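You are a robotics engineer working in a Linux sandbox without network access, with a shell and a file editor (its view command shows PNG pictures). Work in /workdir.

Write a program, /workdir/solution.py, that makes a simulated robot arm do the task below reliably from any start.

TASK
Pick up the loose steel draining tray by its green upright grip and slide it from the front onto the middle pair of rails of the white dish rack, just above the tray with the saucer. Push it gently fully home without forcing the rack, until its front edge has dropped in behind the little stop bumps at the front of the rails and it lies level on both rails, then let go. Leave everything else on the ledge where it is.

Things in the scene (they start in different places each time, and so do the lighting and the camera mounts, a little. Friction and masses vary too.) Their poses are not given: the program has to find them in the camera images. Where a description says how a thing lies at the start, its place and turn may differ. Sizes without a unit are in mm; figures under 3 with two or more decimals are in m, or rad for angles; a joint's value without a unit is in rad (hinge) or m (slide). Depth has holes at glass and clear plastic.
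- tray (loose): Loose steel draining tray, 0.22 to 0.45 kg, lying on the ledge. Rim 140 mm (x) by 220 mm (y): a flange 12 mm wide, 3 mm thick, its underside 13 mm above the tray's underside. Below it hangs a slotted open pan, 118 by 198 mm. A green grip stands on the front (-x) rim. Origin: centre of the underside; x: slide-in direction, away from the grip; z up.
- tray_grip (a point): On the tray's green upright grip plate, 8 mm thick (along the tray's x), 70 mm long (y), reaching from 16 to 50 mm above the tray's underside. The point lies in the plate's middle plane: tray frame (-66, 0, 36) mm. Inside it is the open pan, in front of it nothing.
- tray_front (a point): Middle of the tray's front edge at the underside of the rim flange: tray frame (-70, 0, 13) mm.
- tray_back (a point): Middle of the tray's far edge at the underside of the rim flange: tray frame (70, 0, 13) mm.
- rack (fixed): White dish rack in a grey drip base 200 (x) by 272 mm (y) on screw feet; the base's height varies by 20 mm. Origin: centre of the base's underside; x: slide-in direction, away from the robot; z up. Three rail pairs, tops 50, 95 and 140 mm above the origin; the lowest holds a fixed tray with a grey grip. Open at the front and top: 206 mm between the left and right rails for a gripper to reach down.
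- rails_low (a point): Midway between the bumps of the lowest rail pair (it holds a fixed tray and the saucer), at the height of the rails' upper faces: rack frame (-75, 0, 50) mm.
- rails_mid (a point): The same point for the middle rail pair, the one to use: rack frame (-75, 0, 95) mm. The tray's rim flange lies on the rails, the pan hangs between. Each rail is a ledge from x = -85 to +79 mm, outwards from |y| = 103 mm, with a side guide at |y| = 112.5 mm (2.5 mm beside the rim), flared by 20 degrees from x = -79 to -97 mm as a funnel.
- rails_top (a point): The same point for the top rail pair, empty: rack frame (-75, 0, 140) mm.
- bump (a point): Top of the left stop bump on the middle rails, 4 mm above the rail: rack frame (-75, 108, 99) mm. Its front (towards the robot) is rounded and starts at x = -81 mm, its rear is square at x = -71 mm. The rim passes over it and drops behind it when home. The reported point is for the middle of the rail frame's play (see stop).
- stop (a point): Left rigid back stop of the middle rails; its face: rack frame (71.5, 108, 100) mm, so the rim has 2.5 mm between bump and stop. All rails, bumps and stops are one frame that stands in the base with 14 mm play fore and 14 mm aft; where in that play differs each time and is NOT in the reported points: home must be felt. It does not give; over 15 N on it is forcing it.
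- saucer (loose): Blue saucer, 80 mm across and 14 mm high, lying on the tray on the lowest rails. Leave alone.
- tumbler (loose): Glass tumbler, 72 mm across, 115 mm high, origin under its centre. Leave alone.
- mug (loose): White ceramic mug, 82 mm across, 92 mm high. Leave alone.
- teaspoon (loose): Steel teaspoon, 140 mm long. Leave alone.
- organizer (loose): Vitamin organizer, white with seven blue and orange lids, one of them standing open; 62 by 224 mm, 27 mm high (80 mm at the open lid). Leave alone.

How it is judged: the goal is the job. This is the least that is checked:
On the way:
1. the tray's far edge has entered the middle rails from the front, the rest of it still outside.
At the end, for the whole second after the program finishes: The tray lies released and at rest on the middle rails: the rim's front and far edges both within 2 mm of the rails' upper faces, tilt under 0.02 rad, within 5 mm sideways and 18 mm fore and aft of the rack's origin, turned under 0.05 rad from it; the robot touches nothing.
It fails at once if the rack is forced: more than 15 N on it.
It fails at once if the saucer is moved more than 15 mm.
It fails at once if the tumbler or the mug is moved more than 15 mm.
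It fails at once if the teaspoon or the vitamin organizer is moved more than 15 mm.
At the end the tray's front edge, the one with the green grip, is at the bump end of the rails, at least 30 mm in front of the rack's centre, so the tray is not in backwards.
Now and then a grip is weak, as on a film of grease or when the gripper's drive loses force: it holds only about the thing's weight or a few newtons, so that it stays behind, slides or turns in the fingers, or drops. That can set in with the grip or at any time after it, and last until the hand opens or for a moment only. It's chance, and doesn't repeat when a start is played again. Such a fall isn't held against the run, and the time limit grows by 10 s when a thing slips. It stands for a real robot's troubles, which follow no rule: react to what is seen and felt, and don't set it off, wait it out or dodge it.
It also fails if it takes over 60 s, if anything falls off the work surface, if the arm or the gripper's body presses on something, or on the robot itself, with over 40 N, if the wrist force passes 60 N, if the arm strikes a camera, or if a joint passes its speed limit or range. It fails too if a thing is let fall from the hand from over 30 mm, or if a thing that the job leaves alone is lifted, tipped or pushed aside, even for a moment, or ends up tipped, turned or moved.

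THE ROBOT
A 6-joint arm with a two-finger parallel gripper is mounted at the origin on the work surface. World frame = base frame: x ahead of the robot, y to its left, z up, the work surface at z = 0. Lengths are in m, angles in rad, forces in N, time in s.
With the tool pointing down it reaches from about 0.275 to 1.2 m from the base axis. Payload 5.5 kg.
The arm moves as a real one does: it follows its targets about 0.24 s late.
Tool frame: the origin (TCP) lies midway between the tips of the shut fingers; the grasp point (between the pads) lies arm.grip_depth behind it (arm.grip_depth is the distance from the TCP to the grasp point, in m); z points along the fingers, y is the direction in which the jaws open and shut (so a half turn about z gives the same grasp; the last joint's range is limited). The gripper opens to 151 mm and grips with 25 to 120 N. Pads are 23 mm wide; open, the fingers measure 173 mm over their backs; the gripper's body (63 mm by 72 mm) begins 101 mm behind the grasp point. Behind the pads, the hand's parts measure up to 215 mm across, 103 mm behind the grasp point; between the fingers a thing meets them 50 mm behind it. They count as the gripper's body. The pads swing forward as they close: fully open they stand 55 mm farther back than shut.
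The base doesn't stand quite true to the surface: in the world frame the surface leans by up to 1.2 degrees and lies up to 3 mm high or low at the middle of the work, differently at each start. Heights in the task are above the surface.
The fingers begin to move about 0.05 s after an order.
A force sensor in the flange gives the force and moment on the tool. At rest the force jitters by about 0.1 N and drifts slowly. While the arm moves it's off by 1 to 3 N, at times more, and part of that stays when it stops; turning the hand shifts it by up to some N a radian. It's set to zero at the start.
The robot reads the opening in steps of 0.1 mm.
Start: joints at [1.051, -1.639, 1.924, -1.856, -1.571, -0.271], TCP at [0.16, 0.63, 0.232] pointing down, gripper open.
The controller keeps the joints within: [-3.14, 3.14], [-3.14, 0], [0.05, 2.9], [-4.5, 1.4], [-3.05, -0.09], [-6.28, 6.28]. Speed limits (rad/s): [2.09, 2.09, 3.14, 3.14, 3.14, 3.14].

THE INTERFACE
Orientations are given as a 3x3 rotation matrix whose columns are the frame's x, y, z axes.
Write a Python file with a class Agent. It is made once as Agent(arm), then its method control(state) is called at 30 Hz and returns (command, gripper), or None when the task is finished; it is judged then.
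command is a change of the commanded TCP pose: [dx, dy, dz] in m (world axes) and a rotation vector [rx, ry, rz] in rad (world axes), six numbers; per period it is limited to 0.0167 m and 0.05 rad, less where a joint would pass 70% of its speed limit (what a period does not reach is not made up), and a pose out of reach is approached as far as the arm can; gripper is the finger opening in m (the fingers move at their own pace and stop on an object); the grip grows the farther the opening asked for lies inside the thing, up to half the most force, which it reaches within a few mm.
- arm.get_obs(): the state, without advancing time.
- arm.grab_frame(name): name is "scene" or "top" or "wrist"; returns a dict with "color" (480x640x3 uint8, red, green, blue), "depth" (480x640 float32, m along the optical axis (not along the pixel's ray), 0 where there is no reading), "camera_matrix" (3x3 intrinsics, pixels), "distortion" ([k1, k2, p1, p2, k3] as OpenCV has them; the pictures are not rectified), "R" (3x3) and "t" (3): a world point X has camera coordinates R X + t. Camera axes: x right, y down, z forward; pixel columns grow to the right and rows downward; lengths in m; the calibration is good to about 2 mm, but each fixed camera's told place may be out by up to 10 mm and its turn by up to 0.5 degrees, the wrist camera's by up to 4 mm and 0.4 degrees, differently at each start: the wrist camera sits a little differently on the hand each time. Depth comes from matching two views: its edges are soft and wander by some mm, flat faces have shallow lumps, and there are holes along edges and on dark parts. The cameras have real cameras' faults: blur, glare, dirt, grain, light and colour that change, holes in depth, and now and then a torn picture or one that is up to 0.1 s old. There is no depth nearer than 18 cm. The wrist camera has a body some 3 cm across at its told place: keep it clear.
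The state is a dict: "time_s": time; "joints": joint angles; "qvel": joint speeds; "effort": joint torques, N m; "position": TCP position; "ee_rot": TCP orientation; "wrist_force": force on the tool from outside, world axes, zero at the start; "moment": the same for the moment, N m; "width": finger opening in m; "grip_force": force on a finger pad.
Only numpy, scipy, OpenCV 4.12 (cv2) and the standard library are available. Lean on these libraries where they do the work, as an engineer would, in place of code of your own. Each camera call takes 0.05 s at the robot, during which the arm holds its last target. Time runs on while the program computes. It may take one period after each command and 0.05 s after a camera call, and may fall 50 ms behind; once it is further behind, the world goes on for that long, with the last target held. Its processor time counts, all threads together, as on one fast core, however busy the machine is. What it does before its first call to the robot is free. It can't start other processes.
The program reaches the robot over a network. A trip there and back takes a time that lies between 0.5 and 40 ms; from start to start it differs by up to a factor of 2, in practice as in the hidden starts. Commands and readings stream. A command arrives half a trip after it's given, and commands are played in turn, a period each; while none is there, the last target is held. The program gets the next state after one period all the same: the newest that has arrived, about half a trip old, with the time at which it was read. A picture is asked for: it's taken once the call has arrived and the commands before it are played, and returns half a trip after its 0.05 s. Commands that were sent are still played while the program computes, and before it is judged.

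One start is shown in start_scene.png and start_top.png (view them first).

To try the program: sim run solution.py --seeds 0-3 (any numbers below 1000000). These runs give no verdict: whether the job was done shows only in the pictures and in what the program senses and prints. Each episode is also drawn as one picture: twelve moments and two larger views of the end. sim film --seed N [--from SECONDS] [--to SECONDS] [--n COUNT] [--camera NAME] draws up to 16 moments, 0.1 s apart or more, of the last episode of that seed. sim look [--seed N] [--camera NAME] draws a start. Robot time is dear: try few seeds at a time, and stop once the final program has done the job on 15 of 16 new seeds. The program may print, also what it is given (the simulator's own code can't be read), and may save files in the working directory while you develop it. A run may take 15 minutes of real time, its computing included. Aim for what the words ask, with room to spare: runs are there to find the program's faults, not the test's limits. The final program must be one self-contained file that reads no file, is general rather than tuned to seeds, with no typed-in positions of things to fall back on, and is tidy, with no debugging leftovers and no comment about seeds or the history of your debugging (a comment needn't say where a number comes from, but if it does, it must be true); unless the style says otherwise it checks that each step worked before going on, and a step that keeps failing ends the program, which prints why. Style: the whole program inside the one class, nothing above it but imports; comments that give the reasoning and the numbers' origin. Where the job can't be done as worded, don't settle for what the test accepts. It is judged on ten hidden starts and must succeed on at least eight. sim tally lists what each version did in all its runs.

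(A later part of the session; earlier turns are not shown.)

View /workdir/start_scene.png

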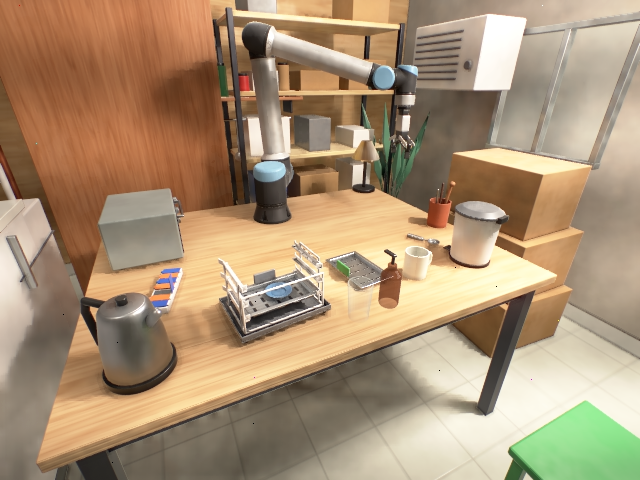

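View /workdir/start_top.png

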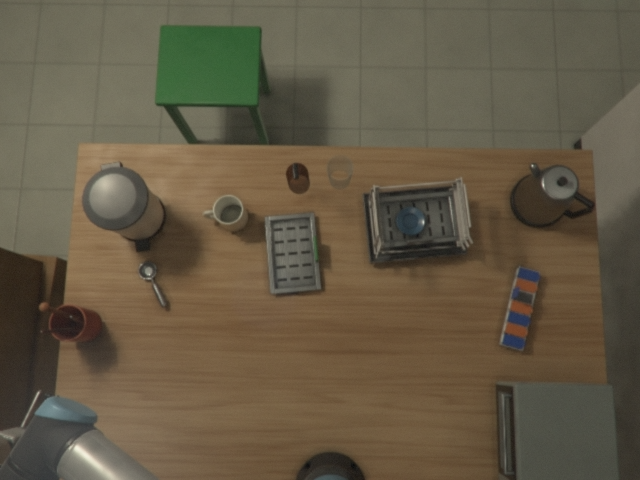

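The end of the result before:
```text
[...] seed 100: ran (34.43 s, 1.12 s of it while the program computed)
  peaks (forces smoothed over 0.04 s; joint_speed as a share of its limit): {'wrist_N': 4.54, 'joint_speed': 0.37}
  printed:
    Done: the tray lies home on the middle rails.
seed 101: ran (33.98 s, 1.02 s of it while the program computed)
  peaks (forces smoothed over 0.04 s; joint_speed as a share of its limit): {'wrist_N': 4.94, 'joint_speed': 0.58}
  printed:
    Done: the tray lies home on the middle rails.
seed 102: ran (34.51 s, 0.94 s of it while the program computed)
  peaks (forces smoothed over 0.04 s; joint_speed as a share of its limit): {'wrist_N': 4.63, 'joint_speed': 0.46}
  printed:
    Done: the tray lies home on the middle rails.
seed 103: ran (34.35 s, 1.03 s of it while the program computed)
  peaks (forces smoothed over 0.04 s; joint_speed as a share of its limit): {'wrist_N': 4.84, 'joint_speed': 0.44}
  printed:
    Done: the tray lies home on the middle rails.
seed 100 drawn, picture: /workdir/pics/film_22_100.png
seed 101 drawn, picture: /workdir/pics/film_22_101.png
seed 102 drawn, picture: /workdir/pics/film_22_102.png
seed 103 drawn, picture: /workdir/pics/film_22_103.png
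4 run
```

```bash
cd /workdir; sim run solution.py --seeds 104-109
```

View /workdir/pics/film_22_101.png

```text
seed 104: ran (32.67 s, 1.0 s of it while the program computed)
  peaks (forces smoothed over 0.04 s; joint_speed as a share of its limit): {'wrist_N': 4.84, 'joint_speed': 0.37}
  printed:
    Done: the tray lies home on the middle rails.
seed 105: ran (33.69 s, 0.92 s of it while the program computed)
  peaks (forces smoothed over 0.04 s; joint_speed as a share of its limit): {'wrist_N': 4.73, 'joint_speed': 0.36}
  printed:
    Done: the tray lies home on the middle rails.
seed 106: ran (34.78 s, 1.03 s of it while the program computed)
  peaks (forces smoothed over 0.04 s; joint_speed as a share of its limit): {'wrist_N': 4.46, 'joint_speed': 0.58}
  printed:
    Done: the tray lies home on the middle rails.
seed 107: ran (33.64 s, 1.02 s of it while the program computed)
  peaks (forces smoothed over 0.04 s; joint_speed as a share of its limit): {'wrist_N': 4.32, 'joint_speed': 0.51}
  printed:
    Done: the tray lies home on the middle rails.
seed 108: ran (34.59 s, 1.12 s of it while the program computed)
  peaks (forces smoothed over 0.04 s; joint_speed as a share of its limit): {'wrist_N': 5.05, 'joint_speed': 0.43}
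  printed:
    Done: the tray lies home on the middle rails.
seed 109: ran (32.78 s, 0.96 s of it while the program computed)
  peaks (forces smoothed over 0.04 s; joint_speed as a share of its limit): {'wrist_N': 5.04, 'joint_speed': 0.38}
  printed:
    Done: the tray lies home on the middle rails.
seed 104 drawn, picture: /workdir/pics/film_28_104.png
seed 105 drawn, picture: /workdir/pics/film_28_105.png
seed 106 drawn, picture: /workdir/pics/film_28_106.png
seed 107 drawn, picture: /workdir/pics/film_28_107.png
seed 108 drawn, picture: /workdir/pics/film_28_108.png
seed 109 drawn, picture: /workdir/pics/film_28_109.png
6 run
```

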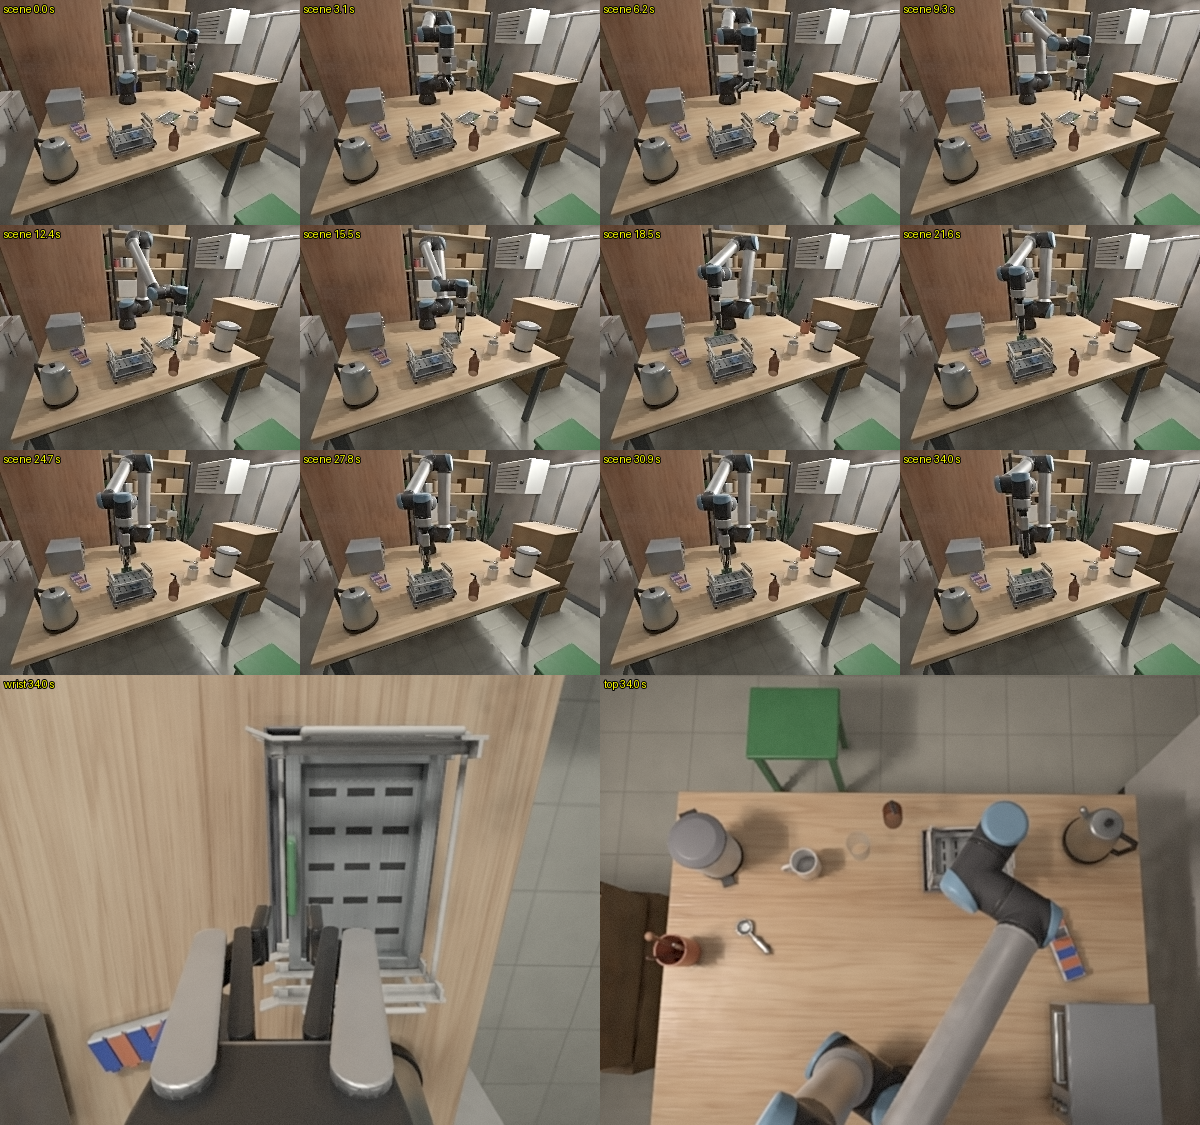

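```bash
cd /workdir; sim run solution.py --seeds 110-115; for s in $(seq 100 115); do f=$(sim look --seed $s --camera top | awk '{print $2}'); mv $f dev/looks/$s.png; done; python3 - <<'E'
import cv2,numpy as np,glob
A=[];B=[]
def n(i):
    g=np.log(cv2.GaussianBlur(cv2.cvtColor(i,6).astype(np.float32),(0,0),.8)+10); return np.clip(150+(g-cv2.GaussianBlur(g,(0,0),8))*300,0,255).astype(np.uint8)
for s in range(100,116):
    f=cv2.imread(glob.glob(f'pics/film_*_{s}.png')[0]);w=f[675:,:600][30:370,200:530]
    w=(255*(w/max(np.percentile(w,99.5),1)).clip(0,1)**.7).astype(np.uint8)
    A.append(cv2.putText(cv2.resize(w,None,fx=1.4,fy=1.4),str(s),(5,25),0,.8,(0,0,255),2))
    a=n(cv2.resize(cv2.imread(f'dev/looks/{s}.png'),(600,450),interpolation=cv2.INTER_AREA));b=n(f[675:,600:])
    B.append(cv2.putText(np.dstack([b,b,a])[110:370,60:550].copy(),str(s),(5,250),0,.8,(0,0,0),2))
for L,o in((A,'m0'),(B,'m1')): cv2.imwrite(f'dev/{o}.png',np.vstack([np.hstack(L[i*4:i*4+4]) for i in range(4)]))
E
sim tally
```

View /workdir/dev/m0.png

View /workdir/dev/m1.png

```text
seed 110: ran (33.76 s, 0.98 s of it while the program computed)
  peaks (forces smoothed over 0.04 s; joint_speed as a share of its limit): {'wrist_N': 4.6, 'joint_speed': 0.58}
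  printed:
    Done: the tray lies home on the middle rails.
seed 111: ran (33.08 s, 1.04 s of it while the program computed)
  peaks (forces smoothed over 0.04 s; joint_speed as a share of its limit): {'wrist_N': 4.26, 'joint_speed': 0.41}
  printed:
    Done: the tray lies home on the middle rails.
seed 112: ran (32.85 s, 1.05 s of it while the program computed)
  peaks (forces smoothed over 0.04 s; joint_speed as a share of its limit): {'wrist_N': 5.06, 'joint_speed': 0.38}
  printed:
    Done: the tray lies home on the middle rails.
seed 113: ran (33.42 s, 1.2 s of it while the program computed)
  peaks (forces smoothed over 0.04 s; joint_speed as a share of its limit): {'wrist_N': 5.29, 'joint_speed': 0.4}
  printed:
    Done: the tray lies home on the middle rails.
seed 114: ran (34.1 s, 1.07 s of it while the program computed)
  peaks (forces smoothed over 0.04 s; joint_speed as a share of its limit): {'wrist_N': 4.73, 'joint_speed': 0.39}
  printed:
    Done: the tray lies home on the middle rails.
seed 115: ran (32.92 s, 1.07 s of it while the program computed)
  peaks (forces smoothed over 0.04 s; joint_speed as a share of its limit): {'wrist_N': 4.3, 'joint_speed': 0.38}
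  printed:
    Done: the tray lies home on the middle rails.
seed 110 drawn, picture: /workdir/pics/film_34_110.png
seed 111 drawn, picture: /workdir/pics/film_34_111.png
seed 112 drawn, picture: /workdir/pics/film_34_112.png
seed 113 drawn, picture: /workdir/pics/film_34_113.png
seed 114 drawn, picture: /workdir/pics/film_34_114.png
seed 115 drawn, picture: /workdir/pics/film_34_115.png
6 run
versions 1-2: 3 runs
version 3, dev/dbg.py: 1 runs, on seeds 2; peak wrist force 15 N, highest fall 0 mm, largest shift of a thing to be left alone 0 mm
version 4, dev/dbg.py: 4 runs, on seeds 3-6; peak wrist force 6 N, highest fall 0 mm, largest shift of a thing to be left alone 0 mm
version 5, dev/dbg.py: 1 runs, on seeds 7; peak wrist force 4 N, highest fall 38 mm, largest shift of a thing to be left alone 0 mm
version 6, dev/dbg.py: 1 runs, on seeds 9; peak wrist force 4 N, highest fall 21 mm, largest shift of a thing to be left alone 0 mm
version 7, dev/dbg.py: 1 runs, on seeds 10; peak wrist force 4 N, highest fall 1 mm, largest shift of a thing to be left alone 0 mm
version 8, dev/dbg.py: 1 runs, on seeds 28; peak wrist force 5 N, highest fall 25 mm, largest shift of a thing to be left alone 0 mm
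version 9, dev/dbg.py: 2 runs, on seeds 16,45; peak wrist force 6 N, highest fall 0 mm, largest shift of a thing to be left alone 0 mm
version 10, dev/dbg.py: 1 runs, on seeds 16; peak wrist force 5 N, highest fall 0 mm, largest shift of a thing to be left alone 0 mm
version 11, dev/dbg.py: 1 runs, on seeds 48; peak wrist force 5 N, highest fall 0 mm, largest shift of a thing to be left alone 0 mm
version 12, dev/dbg.py: 1 runs, on seeds 11; peak wrist force 4 N, highest fall 0 mm, largest shift of a thing to be left alone 0 mm
version 13, dev/dbg.py: 1 runs, on seeds 58; peak wrist force 4 N, highest fall 0 mm, largest shift of a thing to be left alone 0 mm
version 14, solution.py as it stands: 16 runs, on seeds 100-115; peak wrist force 5 N, highest fall 0 mm, largest shift of a thing to be left alone 0 mm
```

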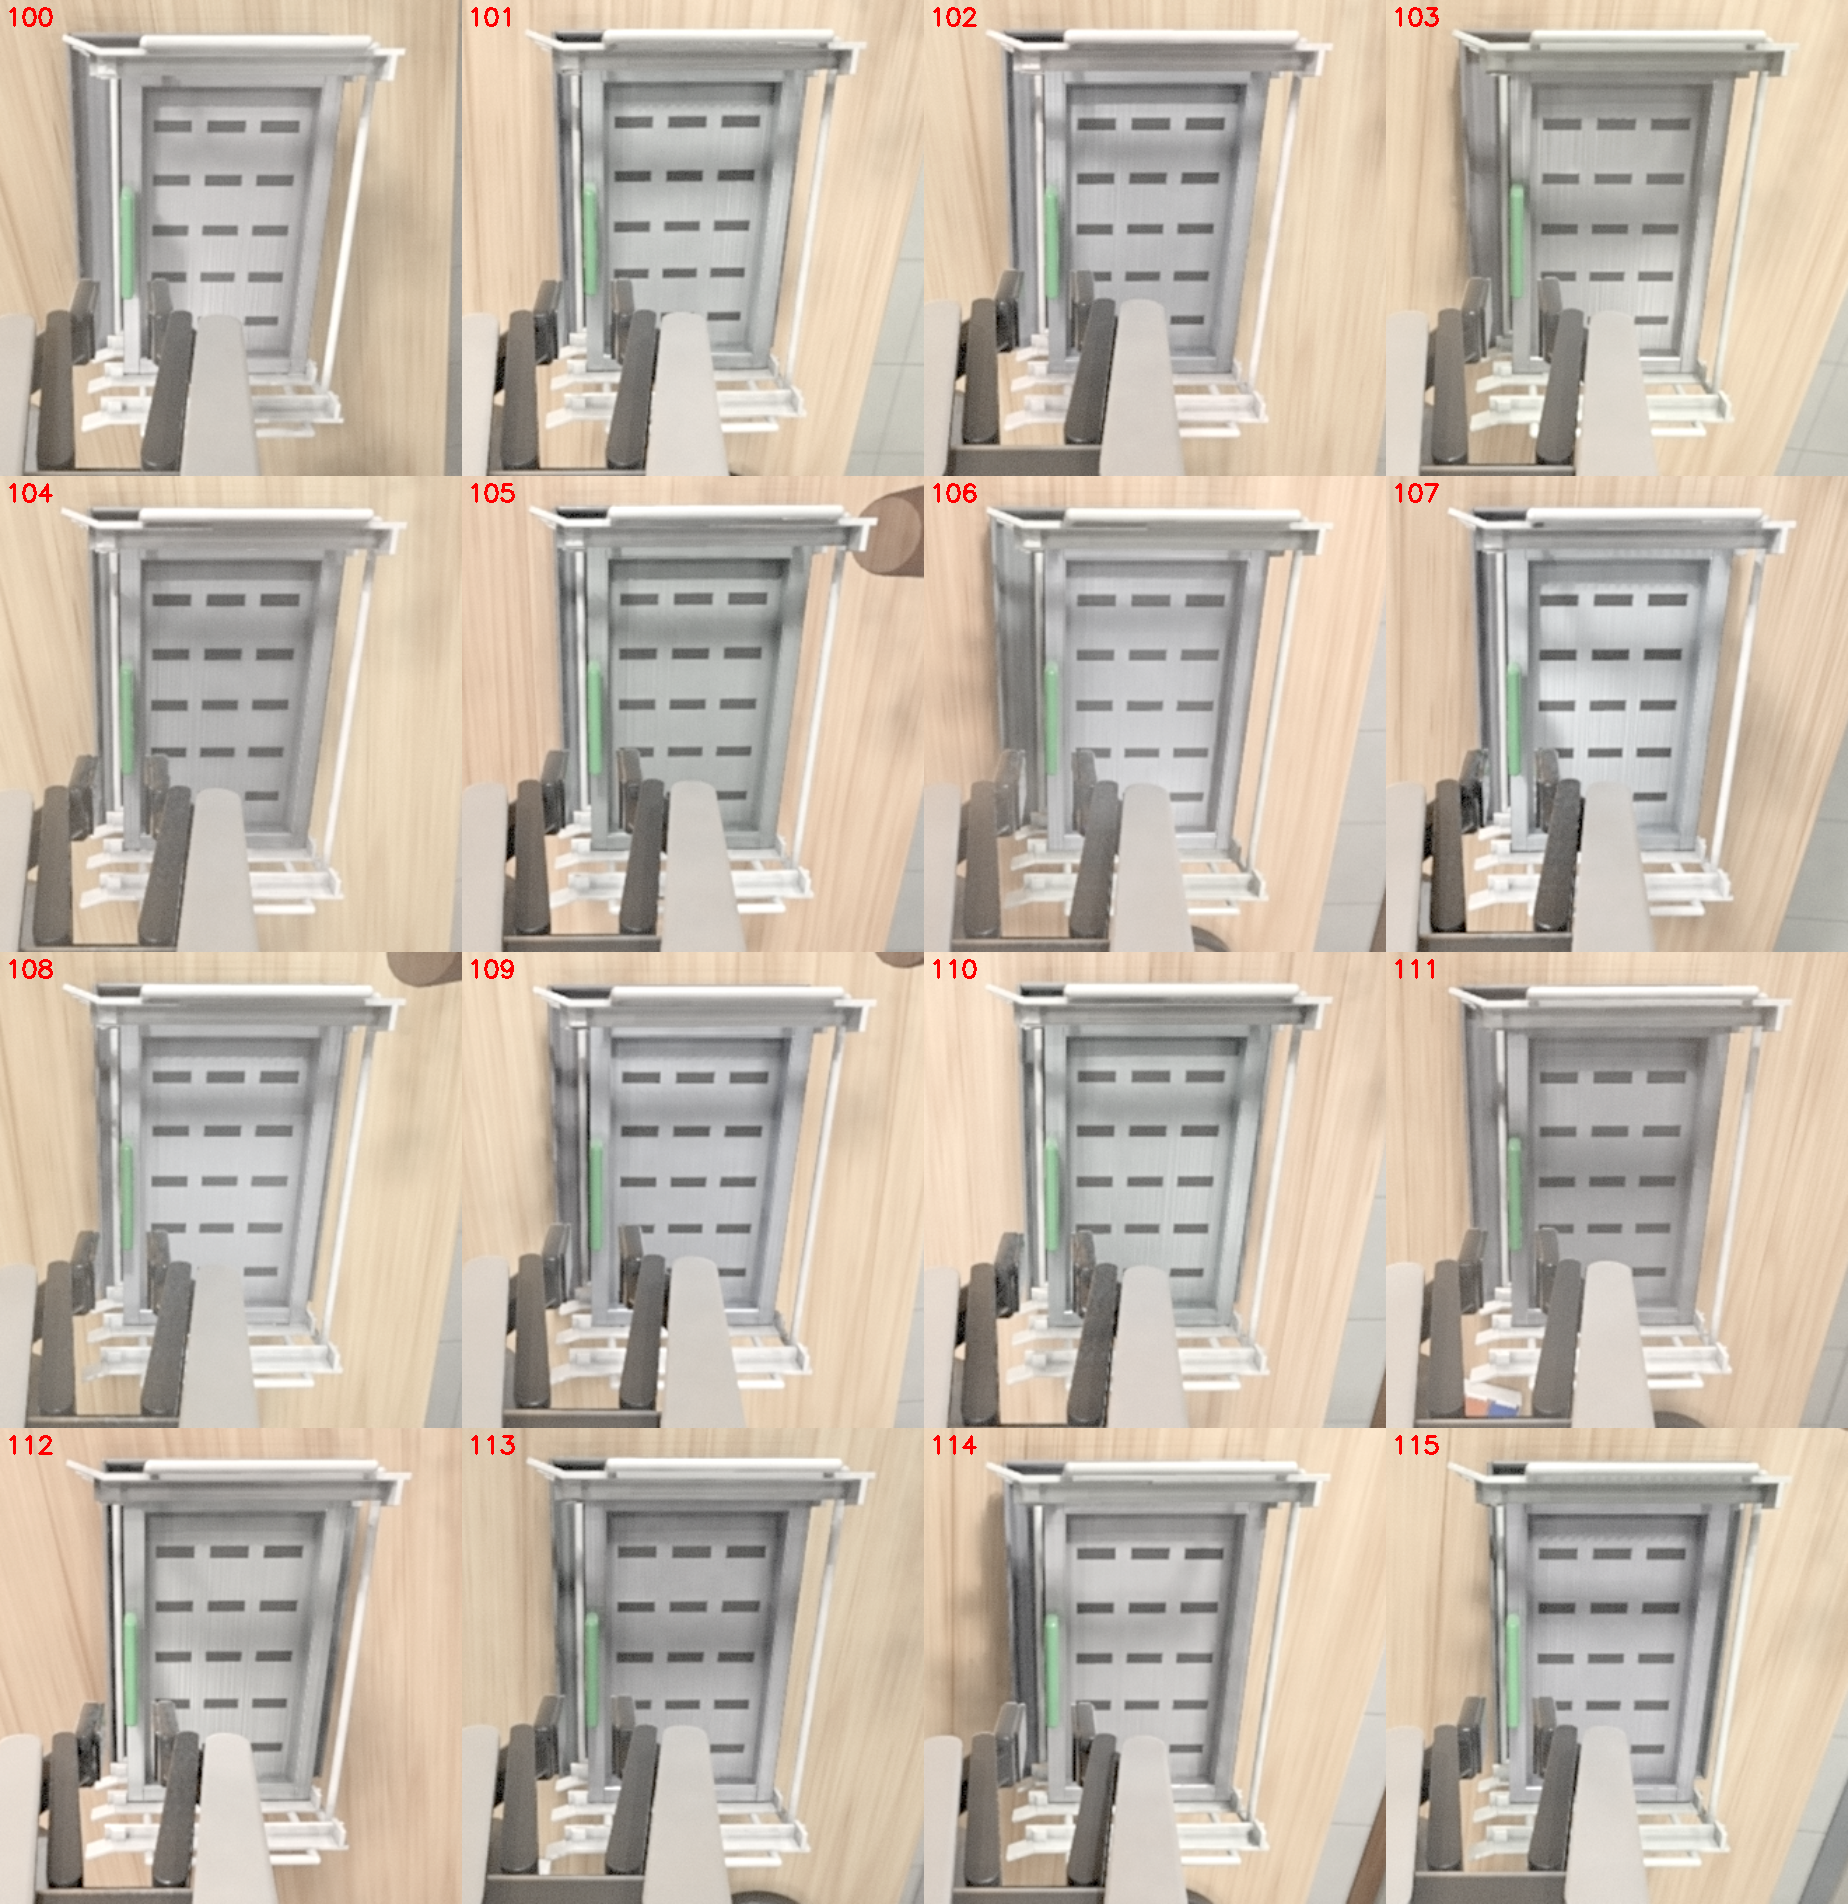

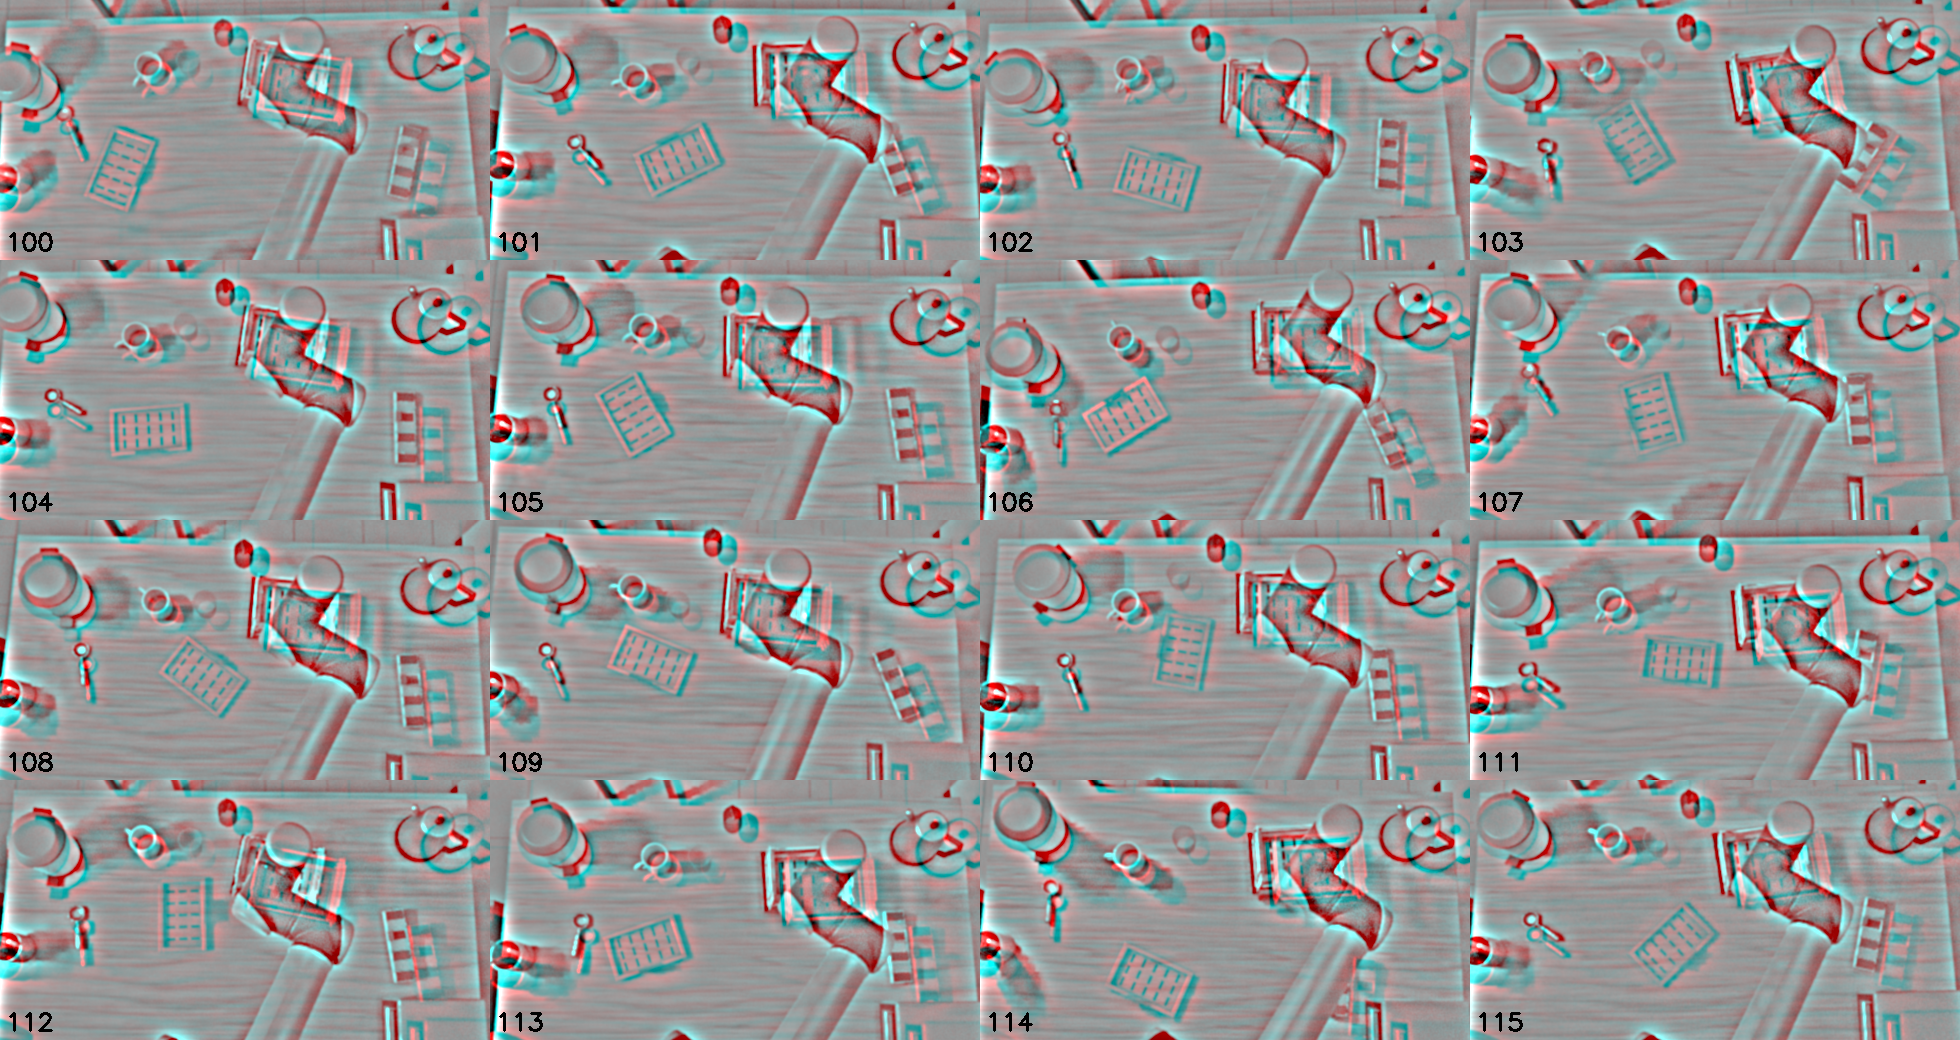

